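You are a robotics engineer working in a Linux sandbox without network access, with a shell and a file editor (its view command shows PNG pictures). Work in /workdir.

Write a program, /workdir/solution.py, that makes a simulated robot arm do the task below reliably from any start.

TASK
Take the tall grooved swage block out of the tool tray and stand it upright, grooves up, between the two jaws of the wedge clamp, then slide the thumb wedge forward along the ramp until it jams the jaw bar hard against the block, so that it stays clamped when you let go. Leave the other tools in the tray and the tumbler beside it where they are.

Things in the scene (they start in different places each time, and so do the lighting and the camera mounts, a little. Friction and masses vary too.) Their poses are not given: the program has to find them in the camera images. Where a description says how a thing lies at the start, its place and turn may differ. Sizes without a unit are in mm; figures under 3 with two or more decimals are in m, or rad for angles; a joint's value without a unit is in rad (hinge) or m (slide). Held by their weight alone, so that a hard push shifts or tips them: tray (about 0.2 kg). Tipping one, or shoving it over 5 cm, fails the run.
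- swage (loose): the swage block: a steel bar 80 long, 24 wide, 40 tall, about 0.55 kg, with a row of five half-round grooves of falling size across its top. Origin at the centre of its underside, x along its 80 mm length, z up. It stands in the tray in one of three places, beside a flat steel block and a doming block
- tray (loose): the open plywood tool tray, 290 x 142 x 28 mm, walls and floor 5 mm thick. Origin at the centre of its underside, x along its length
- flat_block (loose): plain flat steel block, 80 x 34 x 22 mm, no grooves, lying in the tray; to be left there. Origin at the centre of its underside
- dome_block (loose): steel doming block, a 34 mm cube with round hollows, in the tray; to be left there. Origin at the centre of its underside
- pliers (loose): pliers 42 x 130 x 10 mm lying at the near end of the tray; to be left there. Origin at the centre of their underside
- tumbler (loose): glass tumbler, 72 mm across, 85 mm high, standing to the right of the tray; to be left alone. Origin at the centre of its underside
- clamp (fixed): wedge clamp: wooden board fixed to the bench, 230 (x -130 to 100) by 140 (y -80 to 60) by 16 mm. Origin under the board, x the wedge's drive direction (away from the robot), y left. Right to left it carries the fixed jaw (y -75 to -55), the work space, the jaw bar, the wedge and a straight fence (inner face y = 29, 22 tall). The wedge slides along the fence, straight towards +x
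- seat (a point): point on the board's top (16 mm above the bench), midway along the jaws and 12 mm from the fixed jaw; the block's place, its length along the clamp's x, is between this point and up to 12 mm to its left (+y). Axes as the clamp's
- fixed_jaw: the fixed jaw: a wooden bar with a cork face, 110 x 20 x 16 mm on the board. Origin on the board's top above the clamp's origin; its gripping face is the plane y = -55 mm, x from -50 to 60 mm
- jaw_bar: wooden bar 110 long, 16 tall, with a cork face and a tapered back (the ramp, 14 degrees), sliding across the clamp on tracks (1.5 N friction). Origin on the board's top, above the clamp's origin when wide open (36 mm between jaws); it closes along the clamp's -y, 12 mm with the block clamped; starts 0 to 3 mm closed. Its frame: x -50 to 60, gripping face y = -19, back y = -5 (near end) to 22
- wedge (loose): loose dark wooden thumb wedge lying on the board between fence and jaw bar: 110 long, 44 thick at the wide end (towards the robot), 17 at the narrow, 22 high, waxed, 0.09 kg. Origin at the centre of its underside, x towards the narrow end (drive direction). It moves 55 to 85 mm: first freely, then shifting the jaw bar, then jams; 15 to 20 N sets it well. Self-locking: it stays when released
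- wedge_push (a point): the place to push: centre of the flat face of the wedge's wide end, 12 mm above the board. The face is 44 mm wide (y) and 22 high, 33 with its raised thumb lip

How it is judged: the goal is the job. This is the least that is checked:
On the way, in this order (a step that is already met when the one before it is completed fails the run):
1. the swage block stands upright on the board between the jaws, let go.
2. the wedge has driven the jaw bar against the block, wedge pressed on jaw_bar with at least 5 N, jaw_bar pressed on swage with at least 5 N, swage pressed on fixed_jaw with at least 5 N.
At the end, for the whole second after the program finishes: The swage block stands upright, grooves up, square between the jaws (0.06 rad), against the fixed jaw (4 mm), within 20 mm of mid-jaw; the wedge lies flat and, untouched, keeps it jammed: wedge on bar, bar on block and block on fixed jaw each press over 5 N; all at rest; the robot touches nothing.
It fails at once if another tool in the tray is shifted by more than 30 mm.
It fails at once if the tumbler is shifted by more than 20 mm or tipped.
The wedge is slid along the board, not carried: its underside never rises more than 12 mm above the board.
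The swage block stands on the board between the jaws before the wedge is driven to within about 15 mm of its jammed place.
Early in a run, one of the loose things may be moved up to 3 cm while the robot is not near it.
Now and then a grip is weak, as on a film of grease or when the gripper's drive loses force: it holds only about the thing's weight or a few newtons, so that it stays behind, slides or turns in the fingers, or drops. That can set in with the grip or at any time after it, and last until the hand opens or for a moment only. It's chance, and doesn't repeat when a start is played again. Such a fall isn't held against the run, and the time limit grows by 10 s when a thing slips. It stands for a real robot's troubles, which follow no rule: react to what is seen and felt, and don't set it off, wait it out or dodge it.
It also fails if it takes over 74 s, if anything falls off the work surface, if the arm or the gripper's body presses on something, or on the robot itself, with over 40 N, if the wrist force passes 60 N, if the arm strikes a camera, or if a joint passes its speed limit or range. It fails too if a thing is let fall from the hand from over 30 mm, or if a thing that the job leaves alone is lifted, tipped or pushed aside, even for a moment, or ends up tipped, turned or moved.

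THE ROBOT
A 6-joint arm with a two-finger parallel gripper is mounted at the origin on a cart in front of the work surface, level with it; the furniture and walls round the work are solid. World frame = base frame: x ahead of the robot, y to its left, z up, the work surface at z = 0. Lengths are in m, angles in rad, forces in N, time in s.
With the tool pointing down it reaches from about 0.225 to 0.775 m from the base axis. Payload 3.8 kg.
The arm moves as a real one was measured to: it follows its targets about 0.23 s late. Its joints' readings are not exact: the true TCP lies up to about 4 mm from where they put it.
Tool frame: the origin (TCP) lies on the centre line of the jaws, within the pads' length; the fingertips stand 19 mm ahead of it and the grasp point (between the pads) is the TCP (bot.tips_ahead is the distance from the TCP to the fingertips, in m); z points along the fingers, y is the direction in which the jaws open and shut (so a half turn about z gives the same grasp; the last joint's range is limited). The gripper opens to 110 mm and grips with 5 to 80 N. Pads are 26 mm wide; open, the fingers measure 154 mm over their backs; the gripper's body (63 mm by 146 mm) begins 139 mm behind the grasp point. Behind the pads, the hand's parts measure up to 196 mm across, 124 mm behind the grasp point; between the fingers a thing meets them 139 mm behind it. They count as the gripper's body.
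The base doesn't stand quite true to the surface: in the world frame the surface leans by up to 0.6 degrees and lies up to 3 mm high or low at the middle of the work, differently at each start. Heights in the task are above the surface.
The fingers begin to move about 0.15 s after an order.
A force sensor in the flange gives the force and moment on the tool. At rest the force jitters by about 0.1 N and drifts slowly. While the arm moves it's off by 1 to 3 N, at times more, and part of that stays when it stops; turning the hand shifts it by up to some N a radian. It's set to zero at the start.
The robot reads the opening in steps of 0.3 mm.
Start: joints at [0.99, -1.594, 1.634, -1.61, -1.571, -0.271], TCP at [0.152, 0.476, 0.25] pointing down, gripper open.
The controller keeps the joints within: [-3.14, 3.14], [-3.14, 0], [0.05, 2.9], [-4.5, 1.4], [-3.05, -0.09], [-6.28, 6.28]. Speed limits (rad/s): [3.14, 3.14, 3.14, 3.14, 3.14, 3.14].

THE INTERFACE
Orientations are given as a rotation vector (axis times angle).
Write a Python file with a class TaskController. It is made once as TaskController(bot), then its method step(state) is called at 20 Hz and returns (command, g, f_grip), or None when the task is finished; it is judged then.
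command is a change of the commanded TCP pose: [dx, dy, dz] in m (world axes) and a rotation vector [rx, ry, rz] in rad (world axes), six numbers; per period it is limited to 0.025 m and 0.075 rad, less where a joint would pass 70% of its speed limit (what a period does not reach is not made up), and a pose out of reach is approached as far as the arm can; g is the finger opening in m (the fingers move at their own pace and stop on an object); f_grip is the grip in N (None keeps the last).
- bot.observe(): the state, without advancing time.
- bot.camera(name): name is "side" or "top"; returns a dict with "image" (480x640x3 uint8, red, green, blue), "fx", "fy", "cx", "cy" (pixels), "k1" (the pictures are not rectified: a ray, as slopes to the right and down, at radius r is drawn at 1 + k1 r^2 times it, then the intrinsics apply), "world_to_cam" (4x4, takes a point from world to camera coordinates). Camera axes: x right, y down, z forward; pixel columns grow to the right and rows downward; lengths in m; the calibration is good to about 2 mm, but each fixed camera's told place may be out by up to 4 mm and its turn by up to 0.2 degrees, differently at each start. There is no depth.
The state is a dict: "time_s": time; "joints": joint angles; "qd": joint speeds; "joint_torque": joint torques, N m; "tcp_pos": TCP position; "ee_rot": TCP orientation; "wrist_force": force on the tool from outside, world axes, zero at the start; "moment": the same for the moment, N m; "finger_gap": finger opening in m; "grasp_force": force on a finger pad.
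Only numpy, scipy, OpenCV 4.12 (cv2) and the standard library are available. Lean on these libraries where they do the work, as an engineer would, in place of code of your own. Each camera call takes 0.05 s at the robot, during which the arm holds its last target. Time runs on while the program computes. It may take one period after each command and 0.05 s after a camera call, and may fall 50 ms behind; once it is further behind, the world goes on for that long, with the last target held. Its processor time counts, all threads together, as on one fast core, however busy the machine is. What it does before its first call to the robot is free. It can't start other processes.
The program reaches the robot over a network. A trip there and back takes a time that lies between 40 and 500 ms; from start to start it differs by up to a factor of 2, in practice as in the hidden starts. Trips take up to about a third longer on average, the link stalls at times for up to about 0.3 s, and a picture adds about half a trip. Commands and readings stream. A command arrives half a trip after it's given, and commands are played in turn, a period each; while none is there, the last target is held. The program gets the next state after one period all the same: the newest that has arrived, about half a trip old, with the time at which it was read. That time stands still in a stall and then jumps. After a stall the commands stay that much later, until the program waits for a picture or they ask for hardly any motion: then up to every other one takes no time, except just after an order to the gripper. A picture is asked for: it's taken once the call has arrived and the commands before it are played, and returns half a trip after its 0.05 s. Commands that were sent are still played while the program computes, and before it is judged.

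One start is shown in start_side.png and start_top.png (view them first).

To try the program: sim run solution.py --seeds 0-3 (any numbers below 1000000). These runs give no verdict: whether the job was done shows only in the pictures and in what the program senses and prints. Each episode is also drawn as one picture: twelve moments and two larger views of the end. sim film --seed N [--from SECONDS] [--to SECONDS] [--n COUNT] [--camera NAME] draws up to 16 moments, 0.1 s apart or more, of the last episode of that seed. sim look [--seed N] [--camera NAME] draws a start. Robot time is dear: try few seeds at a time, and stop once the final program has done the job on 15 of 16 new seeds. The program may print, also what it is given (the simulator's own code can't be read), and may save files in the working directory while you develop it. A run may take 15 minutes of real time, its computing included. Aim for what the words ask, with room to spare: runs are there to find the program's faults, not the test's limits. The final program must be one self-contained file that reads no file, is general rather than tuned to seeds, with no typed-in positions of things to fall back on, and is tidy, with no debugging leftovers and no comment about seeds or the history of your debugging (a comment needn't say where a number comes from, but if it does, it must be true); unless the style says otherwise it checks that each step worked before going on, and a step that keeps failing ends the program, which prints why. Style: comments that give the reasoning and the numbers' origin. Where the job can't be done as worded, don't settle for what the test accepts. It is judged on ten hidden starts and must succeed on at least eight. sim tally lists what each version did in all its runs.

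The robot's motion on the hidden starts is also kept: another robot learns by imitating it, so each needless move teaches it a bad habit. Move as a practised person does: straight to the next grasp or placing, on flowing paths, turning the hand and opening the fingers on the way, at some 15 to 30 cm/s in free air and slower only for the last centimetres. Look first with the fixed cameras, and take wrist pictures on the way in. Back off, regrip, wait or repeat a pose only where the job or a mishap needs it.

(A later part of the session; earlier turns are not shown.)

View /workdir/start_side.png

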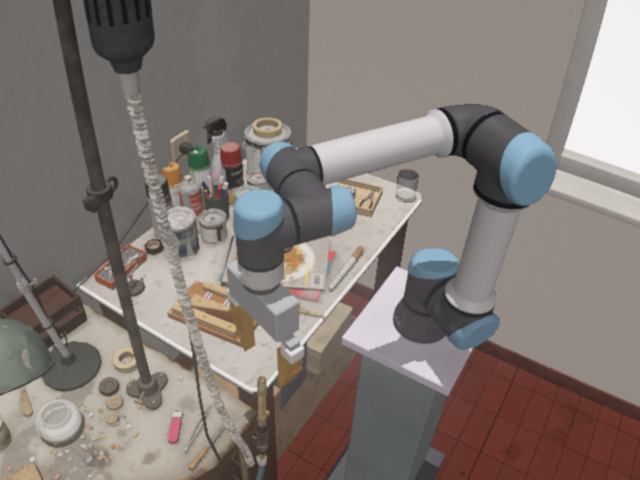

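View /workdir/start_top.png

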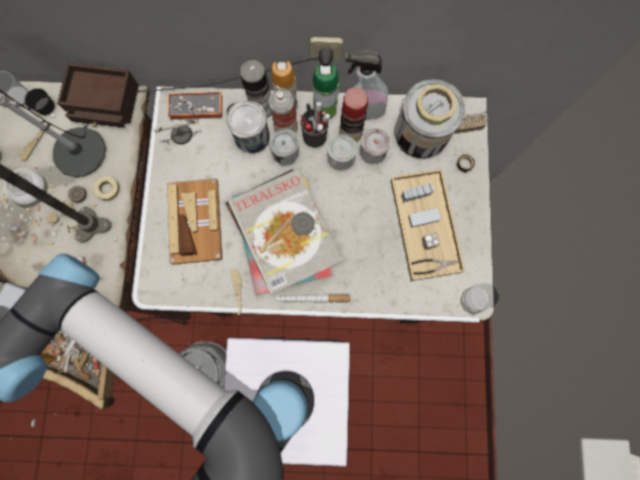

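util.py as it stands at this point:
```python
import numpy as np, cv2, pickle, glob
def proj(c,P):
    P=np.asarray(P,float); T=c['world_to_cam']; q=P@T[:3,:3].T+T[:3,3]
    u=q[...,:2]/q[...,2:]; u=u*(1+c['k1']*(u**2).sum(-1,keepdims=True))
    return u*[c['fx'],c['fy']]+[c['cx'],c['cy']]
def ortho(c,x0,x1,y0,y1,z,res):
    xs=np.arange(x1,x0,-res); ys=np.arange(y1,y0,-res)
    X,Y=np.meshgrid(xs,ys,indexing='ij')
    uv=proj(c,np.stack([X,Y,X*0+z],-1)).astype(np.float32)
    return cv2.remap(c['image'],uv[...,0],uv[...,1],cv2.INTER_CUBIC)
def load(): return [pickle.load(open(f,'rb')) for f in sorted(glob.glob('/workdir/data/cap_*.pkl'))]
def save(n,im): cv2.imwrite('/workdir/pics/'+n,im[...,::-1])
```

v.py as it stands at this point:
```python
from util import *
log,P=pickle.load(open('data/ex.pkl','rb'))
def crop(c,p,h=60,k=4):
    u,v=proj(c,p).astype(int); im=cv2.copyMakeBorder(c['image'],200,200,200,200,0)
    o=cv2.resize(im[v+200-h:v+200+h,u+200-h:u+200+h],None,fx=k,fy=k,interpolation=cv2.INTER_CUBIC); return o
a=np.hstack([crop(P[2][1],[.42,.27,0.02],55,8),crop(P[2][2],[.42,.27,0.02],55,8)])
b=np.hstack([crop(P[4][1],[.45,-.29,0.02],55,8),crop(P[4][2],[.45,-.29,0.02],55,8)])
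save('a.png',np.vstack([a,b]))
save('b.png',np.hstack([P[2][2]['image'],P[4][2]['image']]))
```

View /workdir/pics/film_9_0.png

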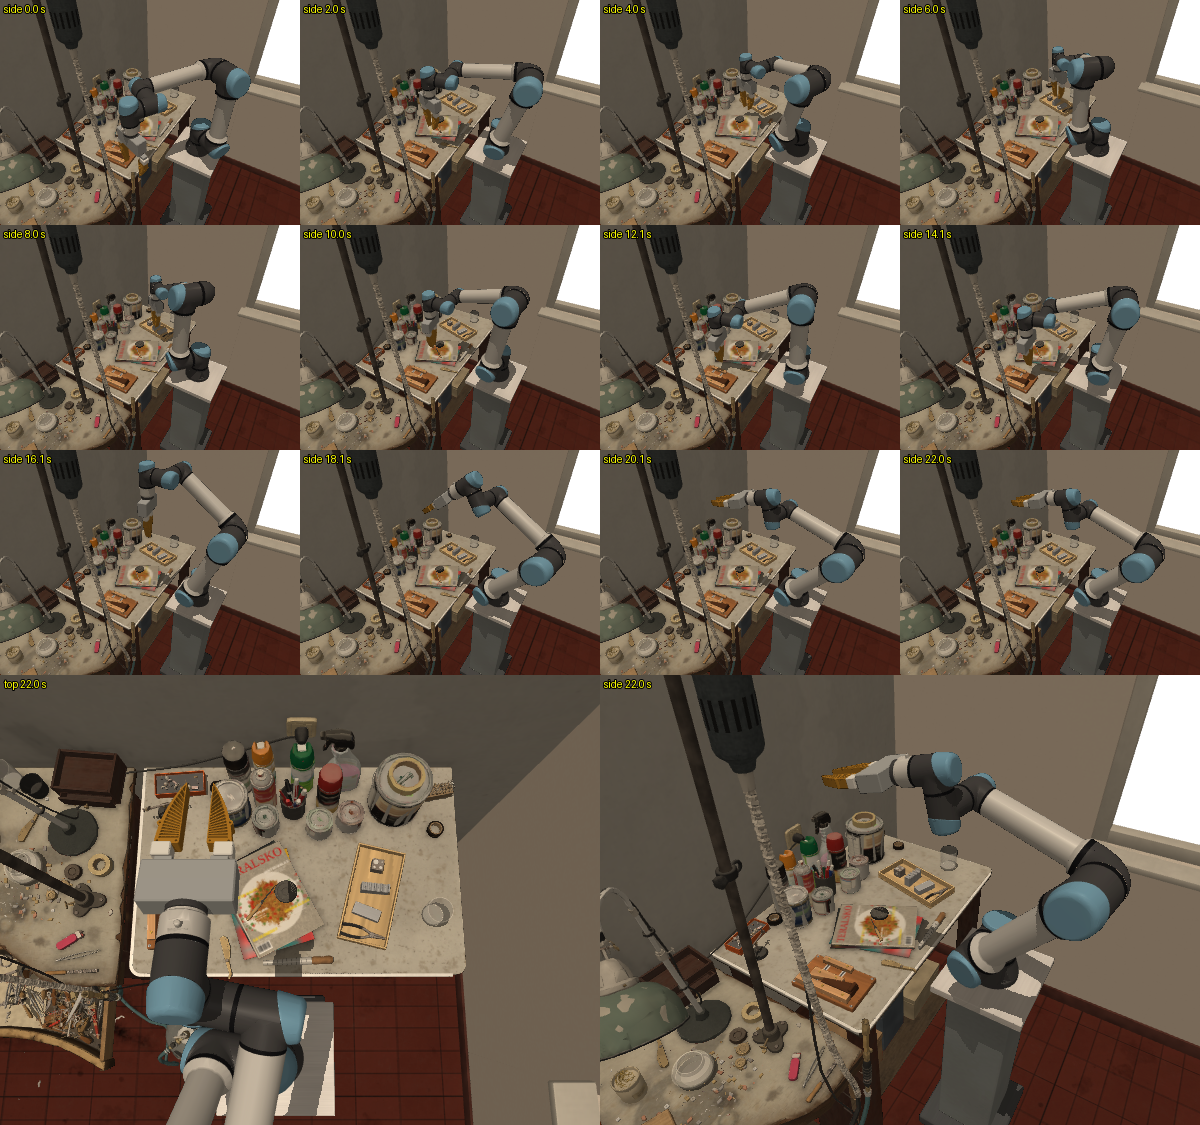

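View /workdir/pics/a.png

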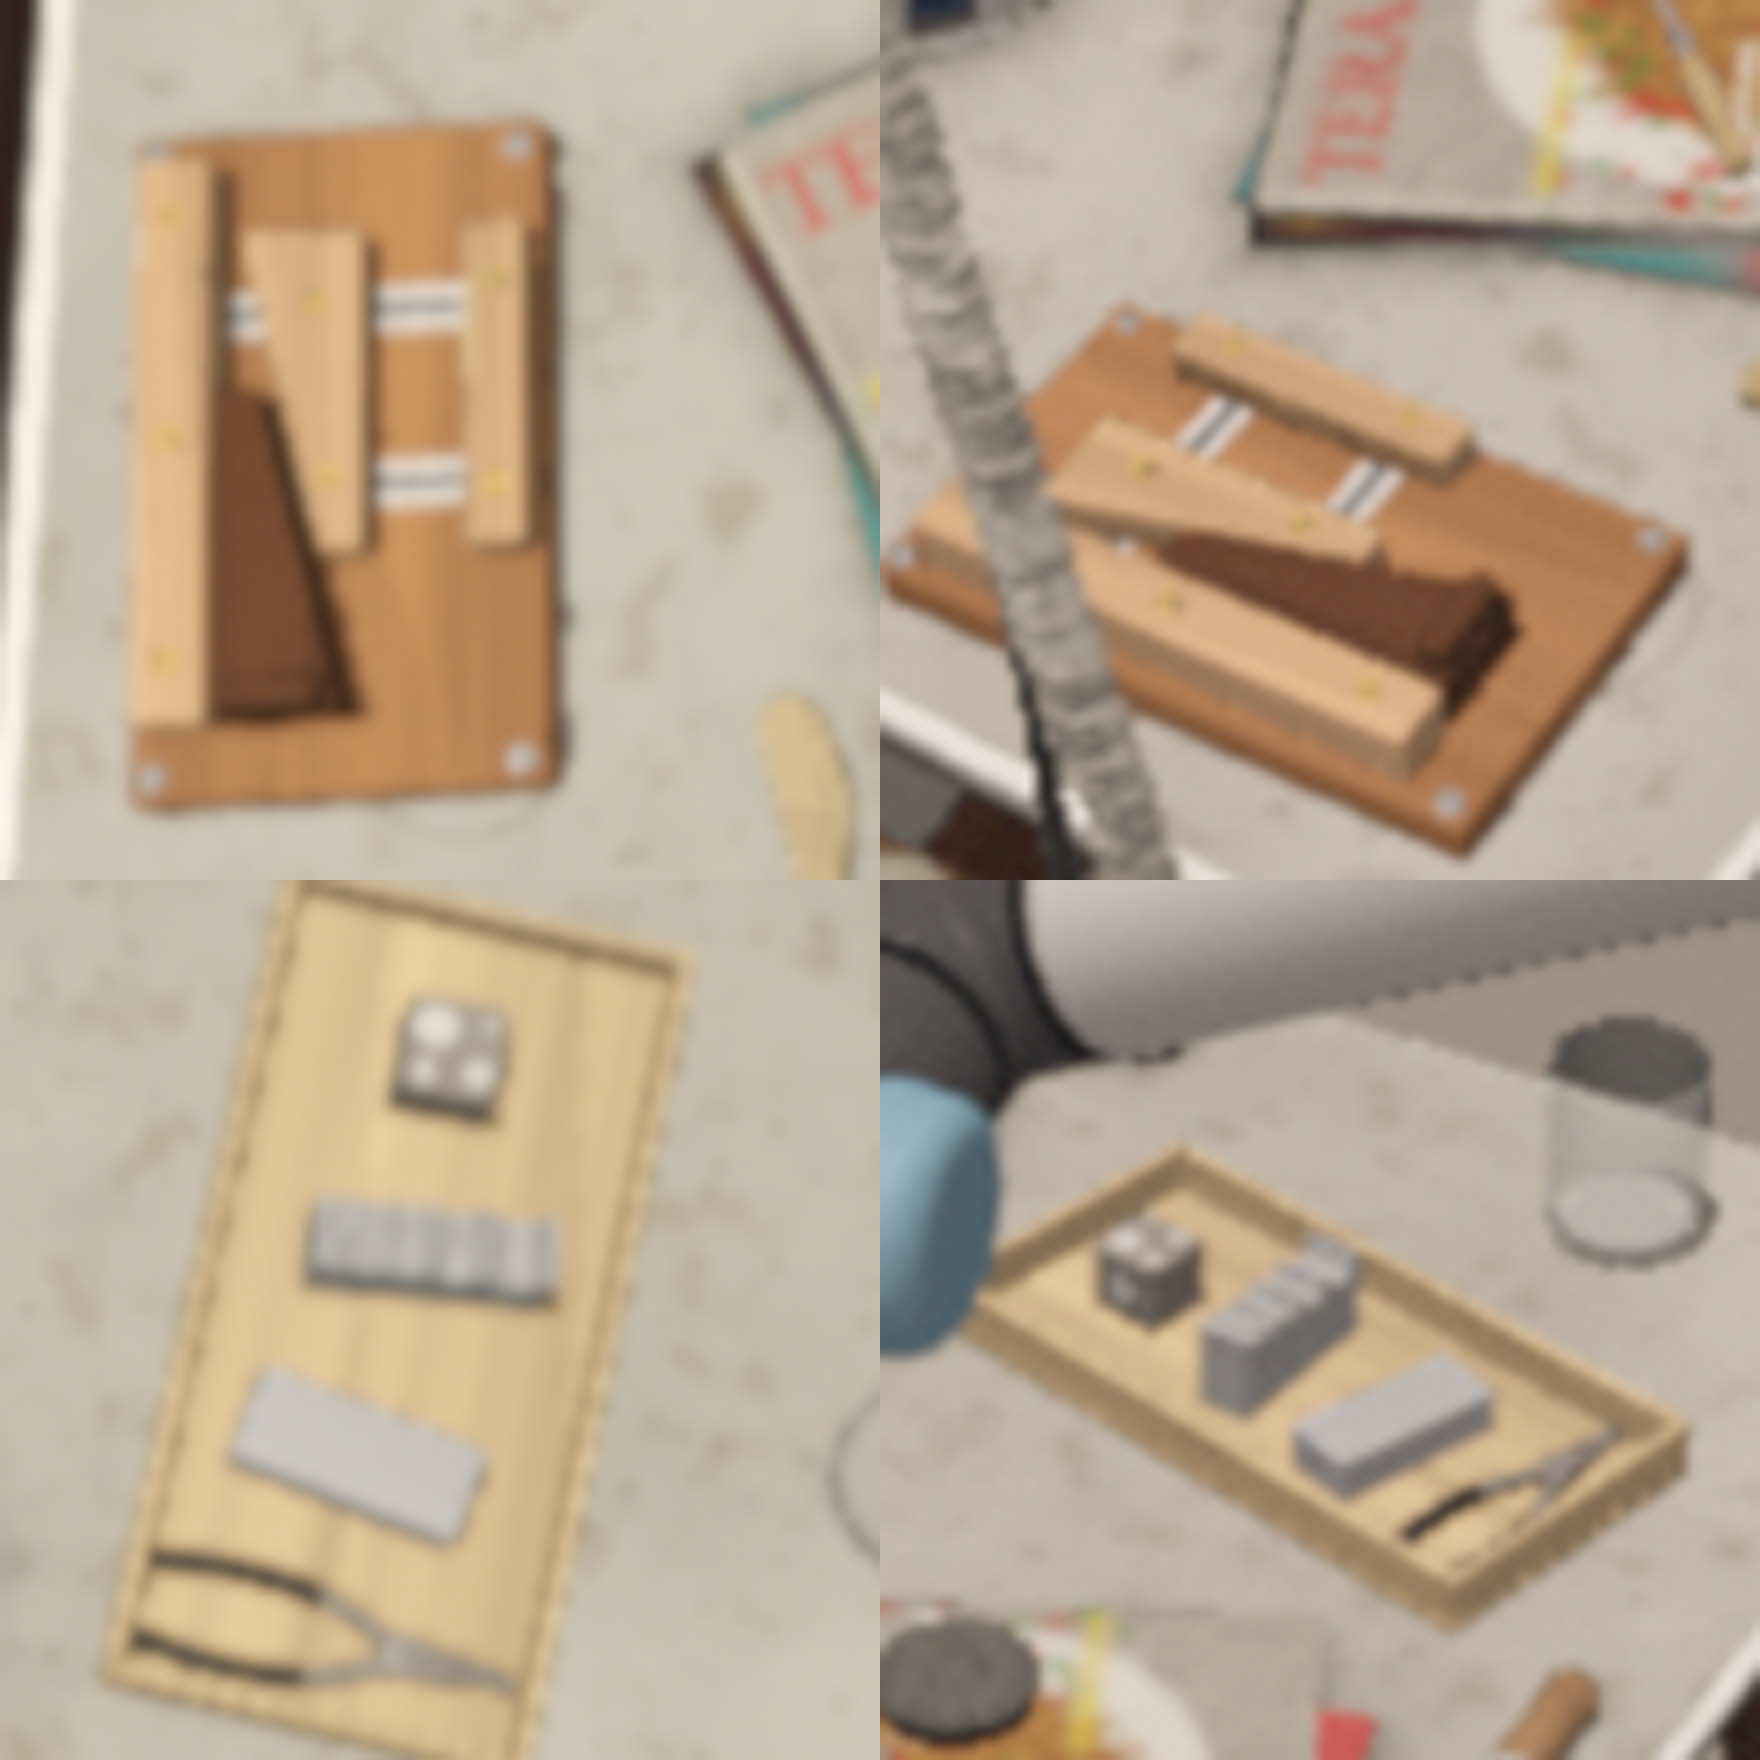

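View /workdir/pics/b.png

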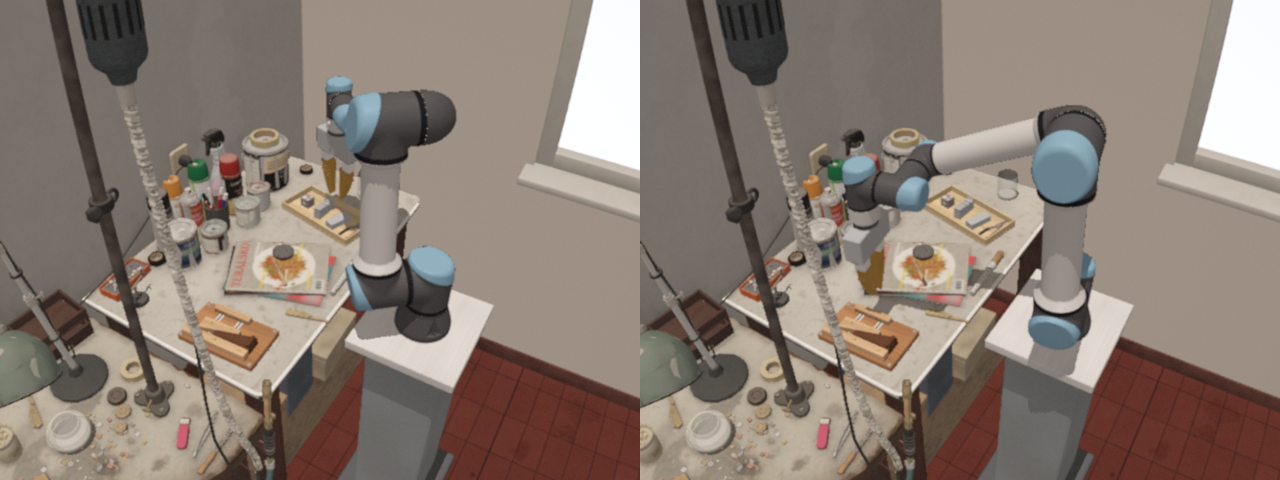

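```bash
cd /workdir; cat > per.py <<'E'
import cv2
import numpy as np
from scipy.spatial.transform import Rotation

MM = 1e-3
cv2.setNumThreads(1)

def rot_z(a):
    c, s = np.cos(a), np.sin(a)
    return np.array([[c, -s, 0.0], [s, c, 0.0], [0.0, 0.0, 1.0]])

class View:
    def __init__(self, shot):
        self.image = shot["image"].astype(np.float32)
        self.rot, self.shift = shot["world_to_cam"][:3, :3], shot["world_to_cam"][:3, 3]
        self.eye = -self.rot.T @ self.shift
        self.focal = np.array([shot["fx"], shot["fy"]])
        self.centre = np.array([shot["cx"], shot["cy"]])
        self.k1 = shot["k1"]

    def project(self, points):
        q = points @ self.rot.T + self.shift
        u = q[..., :2] / q[..., 2:]
        return u * (1 + self.k1 * (u * u).sum(-1, keepdims=True)) * self.focal + self.centre

    def plan(self, xs, ys, z):
        grid = np.stack(np.meshgrid(xs, ys, [z], indexing="ij"), -1)[:, :, 0]
        return cv2.remap(self.image, self.project(grid).astype(np.float32), None, cv2.INTER_LINEAR)

def rect(x0, x1, y0, y1):
    return [(x0, y0), (x1, y0), (x1, y1), (x0, y1)]

def prism(outline, z0, z1):
    o = np.array(outline, float)
    low, high = np.c_[o, [z0] * 4], np.c_[o, [z1] * 4]
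    k = [1, 2, 3, 0]
    return np.concatenate([np.stack([low, low[k], high[k], high], 1), [high]]) * MM

def patch(outline, z):
    return np.c_[np.array(outline, float), [z] * 4][None] * MM

FINE=4
def labels(view, faces, corner, size):
    uv = view.project(faces)
    a, b = uv[:, 2] - uv[:, 0], uv[:, 3] - uv[:, 1]
    front = a[:, 0] * b[:, 1] < a[:, 1] * b[:, 0]
    pts = np.round((((uv - corner) + 0.5) * FINE - 0.5) * 16).astype(np.int32)
    out = np.zeros((size[1] * FINE, size[0] * FINE), np.uint8)
    for i in np.flatnonzero(front):
        cv2.fillConvexPoly(out, pts[i], int(i) + 1, cv2.LINE_8, 4)
    return out

def fit(view, model, start, steps, rounds=6, mix=None, blur=0.8, prior=None, dbg=None):
    p = np.array(start, float); steps=np.array(steps,float)
    uv = view.project(model(p)).reshape(-1, 2)
    corner = np.floor(uv.min(0)).astype(int) - 6
    size = np.ceil(uv.max(0)).astype(int) + 7 - corner
    seen = cv2.getRectSubPix(view.image, tuple(size), tuple(corner + (size - 1) / 2)).reshape(-1, 3)
    if mix is not None: seen = seen @ mix.astype(np.float32)
    n = len(model(p)) + 1
    cell = (np.arange(size[1] * FINE)[:, None] // FINE * size[0] + np.arange(size[0] * FINE) // FINE) * n
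    def draw(q, colours):
        lut = np.zeros((256,1,3),np.float32); lut[:n,0]=colours
        l=labels(view, model(q), corner, size)
        big = cv2.LUT(cv2.merge([l]*3),lut)
        return cv2.GaussianBlur(cv2.resize(big, tuple(size), interpolation=cv2.INTER_AREA), (5, 5), blur).reshape(-1, 3)
    weight = np.ones(len(seen), np.float32)
    for it in range(rounds):
        cover = np.bincount((cell + labels(view, model(p), corner, size)).ravel(), minlength=len(seen) * n)
        cover = cover.reshape(size[1], size[0], n).astype(np.float32) / FINE**2
        near = cv2.dilate((cover[..., 0] < 0.9).astype(np.uint8), np.ones((7, 7), np.uint8)).ravel()
        cover = cv2.GaussianBlur(cover, (5, 5), blur).reshape(-1, n)
        for _ in range(2):
            cw = cover * (weight * near)[:, None]
            mean = np.average(seen,0,weight*near)
            colours = np.linalg.solve(cw.T @ cover + 0.02 * np.eye(n), cw.T @ seen+0.02*mean).astype(np.float32)
            miss = seen - cover @ colours
            err = (miss**2).sum(1)
            weight = 1 / (1 + err / (6 * np.median(err[near > 0])))
        w = np.sqrt(weight * near)[:, None]
        jac = np.stack([((draw(p + d, colours) - draw(p - d, colours)) * w).ravel() / 2 for d in np.diag(steps)], 1)
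        H=jac.T @ jac
        move = np.linalg.solve(H + 1e-4*np.trace(H)/len(p)*np.eye(len(p)), jac.T @ (miss * w).ravel())
        p += np.clip(1.3*move, -3, 3) * steps
    k=near>0
    score=1-np.average(err,weights=weight*near)/np.average(((seen-mean)**2).sum(1),weights=weight*near)
    if dbg is not None:
        sh=(size[1],size[0],3)
        dbg.append(np.hstack([seen.reshape(sh),(cover@colours).reshape(sh),128+2*(miss*near[:,None]).reshape(sh)]))
    return p, score, np.sqrt(np.median(err[k])),move
E
cat > t1.py <<'E'
from per import *
from util import *
import time
log,P=pickle.load(open('data/ex.pkl','rb'))
def clamp(p,view,S):
    x,y,a,c,w=p[:5]; c=c/MM; w=w/MM
    fx0,fx1,fy,t1,t2,tw,sx,ll,ly0,ly1,wy=S
    parts=[prism(rect(fx0,fx1,29,fy),16,38),
      np.concatenate([prism([(w,-15+wy),(w+110,12+wy),(w+110,29+wy),(w,29+wy)],16,38),prism(rect(w,w+ll,ly0,ly1),38,49)]),
      prism([(-50,-19-c),(60,-19-c),(60,22-c),(-50,-5-c)],16,32),prism(rect(-50,60,-75,-55),16,32)]
    if (rot_z(-a)@(view.eye-[x,y,0]))[1]>0: parts=parts[::-1]
    base=[prism(rect(-130,100,-80,60),0,16)]+[patch(rect(t-h,t+h,-55,29),16) for t in (t1,t2) for h in (tw,2)]+[patch(rect(u-4,u+4,v-4,v+4),17) for u in(-130+sx,100-sx) for v in (-80+sx,60-sx)]
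    return np.concatenate(base+parts)@rot_z(a).T+[x,y,0]
S0=[-104,88,53,-25,35,9,10,10,-12,26,0]
out=[]
for k in (2,3):
 for ci in (1,2):
  for blur in (.6,.8,1.0,1.2):
    v=View(P[k][ci]); dbg=[]
    p=[.428,.272,.03,.001,-.103]
    t=time.time()
    p,sc,e,m=fit(v,lambda p:clamp(p,v,S0),p,[.001,.001,.01,.001,.001],10,dbg=dbg,blur=blur); t=time.time()-t
    p2,sc2,e2,m=fit(v,lambda p:clamp(p,v,p[5:]),np.r_[p,S0],[.001,.001,.01,.001,.001]+[1]*11,10,dbg=dbg,blur=blur)
    print(blur,p.round(4),round(sc,3),round(e,2),round(t,3),p2[:5].round(4),p2[5:].round(1),round(sc2,3))
    if blur==.8 and k==2: out.append(cv2.resize(dbg[1].clip(0,255).astype(np.uint8),(1500,500),interpolation=cv2.INTER_CUBIC))
save('a.png',np.vstack(out))
E
OMP_NUM_THREADS=1 python3 t1.py
```

View /workdir/pics/a.png

```text
0.6 [ 0.4303  0.2821 -0.0063  0.0129 -0.1057] 0.535 31.42 0.109 [ 0.4311  0.2837  0.0325  0.0154 -0.1057] [-106.2   85.    62.9  -28.5   39.2   25.1   10.3   22.4    5.3   50.9
   -2.5] 0.739
0.8 [ 0.4308  0.2842 -0.0015  0.0148 -0.1058] 0.632 26.23 0.1 [ 0.4324  0.2869  0.0432  0.0219 -0.107 ] [-105.8   75.1   59.5  -22.3   36.8    8.6   10.    24.4    4.5   37.9
   -0.4] 0.819
1.0 [ 0.4299  0.286   0.0022  0.0164 -0.1049] 0.693 23.33 0.098 [ 0.4318  0.2904  0.0496  0.0315 -0.1064] [-100.    81.4   56.   -21.9   37.5    8.3    9.9   28.     2.1   24.4
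   -0.4] 0.855
1.2 [ 0.4296  0.2873  0.0027  0.0175 -0.1044] 0.731 21.8 0.097 [ 0.4316  0.2953  0.0488  0.0344 -0.1069] [-99.9  72.3  49.4 -22.   37.6   8.6   8.6  31.   -3.8  22.1   1. ] 0.86
0.6 [ 0.4291  0.2767  0.0274 -0.0034 -0.1201] 0.606 29.57 0.13 [ 0.4286  0.2842  0.0546  0.0008 -0.1296] [-104.9   85.7   50.8  -13.5   38.1   26.6    8.4   40.   -14.5   15.1
   -8.7] 0.683
0.8 [ 0.4294  0.2773  0.0269 -0.0053 -0.1219] 0.626 28.81 0.13 [ 0.4289  0.2892  0.0535  0.0055 -0.129 ] [-106.4   89.7   45.8  -10.4   36.8   29.3   12.    40.   -19.1    9.5
  -12.6] 0.676
1.0 [ 0.4293  0.2784  0.0281 -0.0044 -0.1243] 0.649 27.81 0.122 [ 0.4288  0.2942  0.0511  0.0108 -0.1292] [-107.4   87.    40.9  -12.4   40.9   26.1   12.4   40.   -24.2    4.1
  -15.4] 0.665
1.2 [ 0.4296  0.2793  0.039  -0.0032 -0.1249] 0.672 26.68 0.123 [ 0.4284  0.2981  0.0521  0.0152 -0.1293] [-108.4   88.7   37.2  -12.6   40.1   24.3   12.8   40.   -27.5    0.6
  -14.9] 0.677
0.6 [ 0.4277  0.2731  0.0319 -0.0019 -0.1077] 0.266 55.32 0.095 [ 0.4287  0.2723  0.033  -0.0029 -0.1179] [-108.8   86.7   73.9  -51.6   30.9   29.1   10.8   40.   -18.3   26.
   -5.6] 0.452
0.8 [ 4.275e-01  2.754e-01  3.650e-02  4.000e-04 -1.110e-01] 0.302 52.92 0.097 [ 0.4289  0.2737  0.0494 -0.002  -0.1217] [-107.5   83.9   72.1  -53.7   28.9   30.    12.7   29.2  -25.1   27.7
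   -2.2] 0.522
1.0 [ 0.4262  0.2762  0.054   0.0009 -0.1134] 0.338 51.9 0.098 [ 0.4281  0.2746  0.0577 -0.0014 -0.1202] [-105.7   81.1   70.5  -54.8   26.3   31.2   15.4   28.7  -24.7   26.9
   -2. ] 0.558
1.2 [ 0.4252  0.2767  0.0674  0.0015 -0.1146] 0.363 51.34 0.098 [ 0.4259  0.2734  0.0813 -0.0021 -0.1188] [-102.4   86.6   71.8  -54.8   24.    32.7   17.9   16.9  -15.3   56.
   -1.9] 0.575
0.6 [ 0.4291  0.2763  0.0285 -0.0035 -0.1209] 0.601 29.75 0.126 [ 0.4291  0.2798  0.0498 -0.0036 -0.1308] [-104.9   87.1   55.2  -12.9   36.4   27.4    8.3   40.   -10.7   19.5
   -4.6] 0.705
0.8 [ 0.4294  0.2776  0.0308 -0.0051 -0.1218] 0.629 28.69 0.123 [ 0.4288  0.2901  0.0549  0.0066 -0.1289] [-106.    86.5   45.1  -10.2   37.1   29.    11.8   40.   -19.2    9.3
  -12.9] 0.67
1.0 [ 0.4294  0.2788  0.0336 -0.004  -0.1254] 0.658 27.3 0.123 [ 0.4287  0.2949  0.0523  0.0116 -0.1291] [-107.5   88.4   40.3  -12.4   40.4   26.3   13.    40.   -24.     4.2
  -15.6] 0.664
1.2 [ 0.4298  0.2793  0.0365 -0.0034 -0.1242] 0.666 27.02 0.121 [ 0.4288  0.2974  0.0511  0.0143 -0.1289] [-108.4   88.8   37.7  -11.7   39.9   24.3   13.1   40.   -27.1    1.9
  -16.2] 0.674
```

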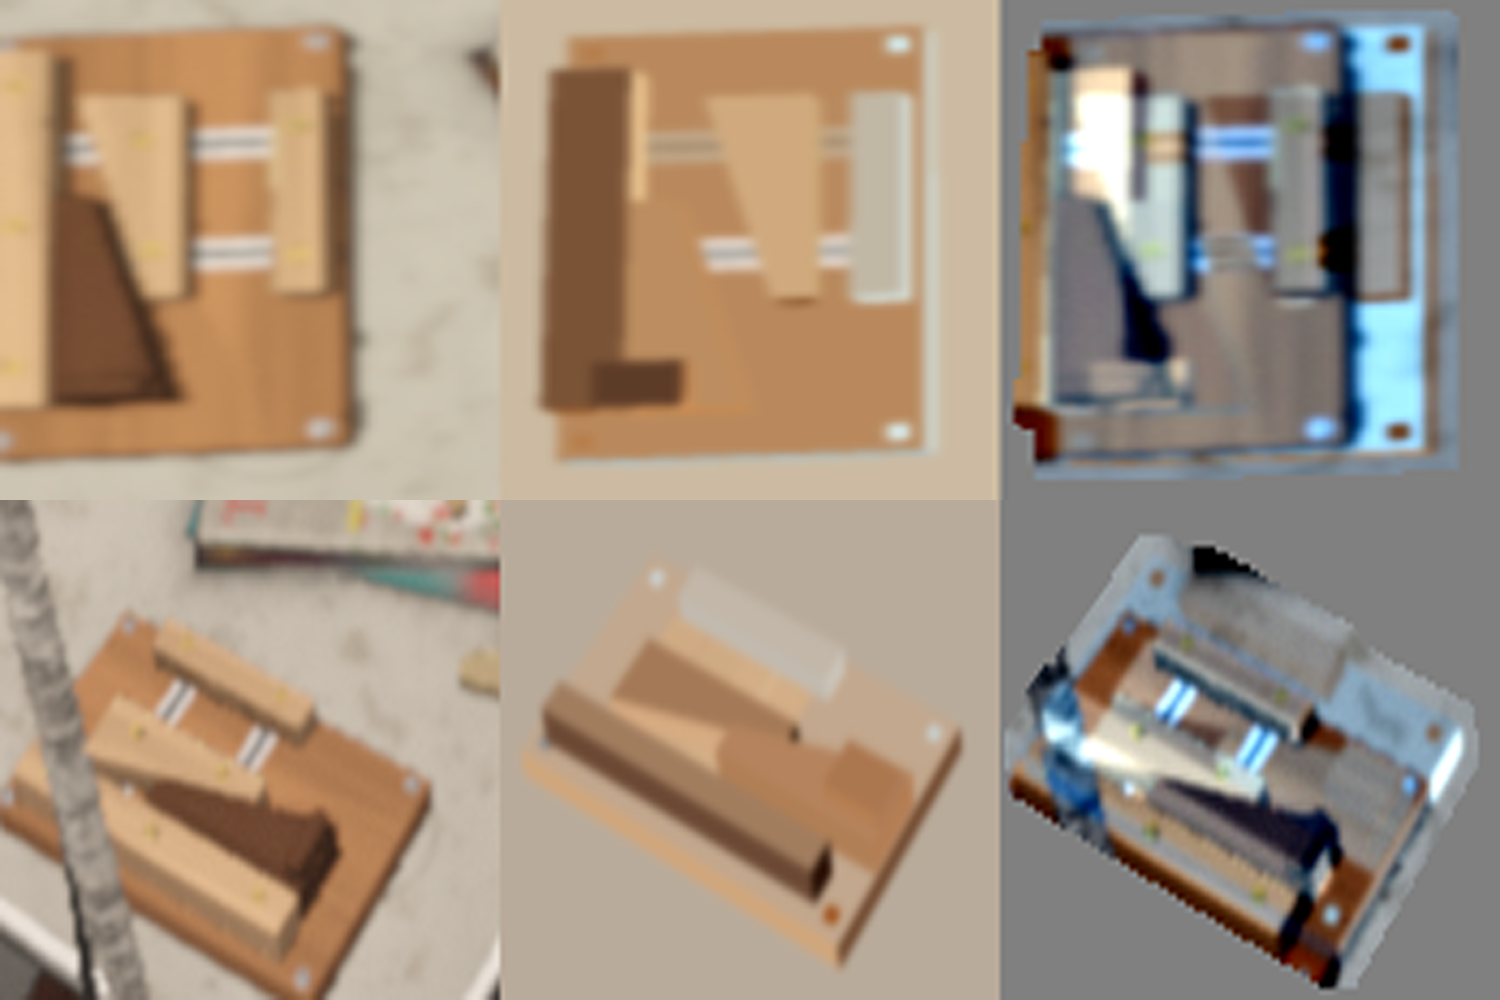

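```bash
cd /workdir; sed -i 's/p=\[.428,.272,.03,.001,-.103\]/p=[.428,.302,.03,.001,-.103]/; s/for k in (2,3)/for k in (2,)/' t1.py; OMP_NUM_THREADS=1 python3 t1.py
```

View /workdir/pics/a.png

```text
0.6 [ 0.4339  0.3039  0.0231 -0.0112 -0.1088] 0.878 14.49 0.106 [ 0.4334  0.3051  0.0432 -0.0099 -0.1064] [-107.9   84.9   39.9  -23.9   36.3    9.5   11.1    7.2  -13.2   32.2
    6.8] 0.92
0.8 [ 0.4342  0.3036  0.0249 -0.0115 -0.1092] 0.885 14.46 0.094 [ 0.4336  0.3038  0.0466 -0.0112 -0.1066] [-107.9   84.2   41.2  -24.2   36.     9.3   12.3    6.1  -12.5   34.1
    7.1] 0.931
1.0 [ 0.4343  0.3032  0.0254 -0.0119 -0.1094] 0.892 14.16 0.096 [ 0.4335  0.3034  0.0429 -0.0115 -0.1064] [-107.5   84.2   41.3  -24.    36.3    9.1   12.5    5.4  -12.8   33.9
    3.2] 0.931
1.2 [ 0.4344  0.3027  0.0195 -0.0124 -0.1095] 0.893 14.17 0.101 [ 0.4338  0.3029  0.0398 -0.0121 -0.1071] [-107.9   81.9   41.7  -24.3   36.     8.9    5.3    5.5  -12.9   33.6
    2.9] 0.929
0.6 [ 0.4264  0.3113  0.0301 -0.0083 -0.1041] 0.784 18.87 0.124 [ 0.426   0.321   0.0522  0.0013 -0.1041] [-105.8   86.8   39.4  -25.8   34.1    8.1    8.3    9.5   -8.3   23.8
    1. ] 0.965
0.8 [ 0.4262  0.3134  0.0258 -0.0072 -0.1041] 0.807 18.01 0.115 [ 0.426   0.3212  0.0536  0.0014 -0.1041] [-106.3   84.6   53.4  -25.7   34.2    7.5    8.6    9.6   -8.7   24.
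    0.9] 0.97
1.0 [ 0.4263  0.315   0.0237 -0.0064 -0.104 ] 0.813 18.27 0.117 [ 0.4259  0.3212  0.0537  0.0013 -0.104 ] [-106.5   83.6   53.2  -25.9   34.2    7.     8.3    9.6   -8.5   24.
    0.9] 0.964
1.2 [ 0.4263  0.3154  0.018  -0.0064 -0.104 ] 0.814 18.43 0.117 [ 0.4259  0.3212  0.0543  0.0013 -0.1039] [-106.5   86.7   53.2  -25.9   34.2    7.     8.3    9.5   -8.8   24.9
    1. ] 0.958
```

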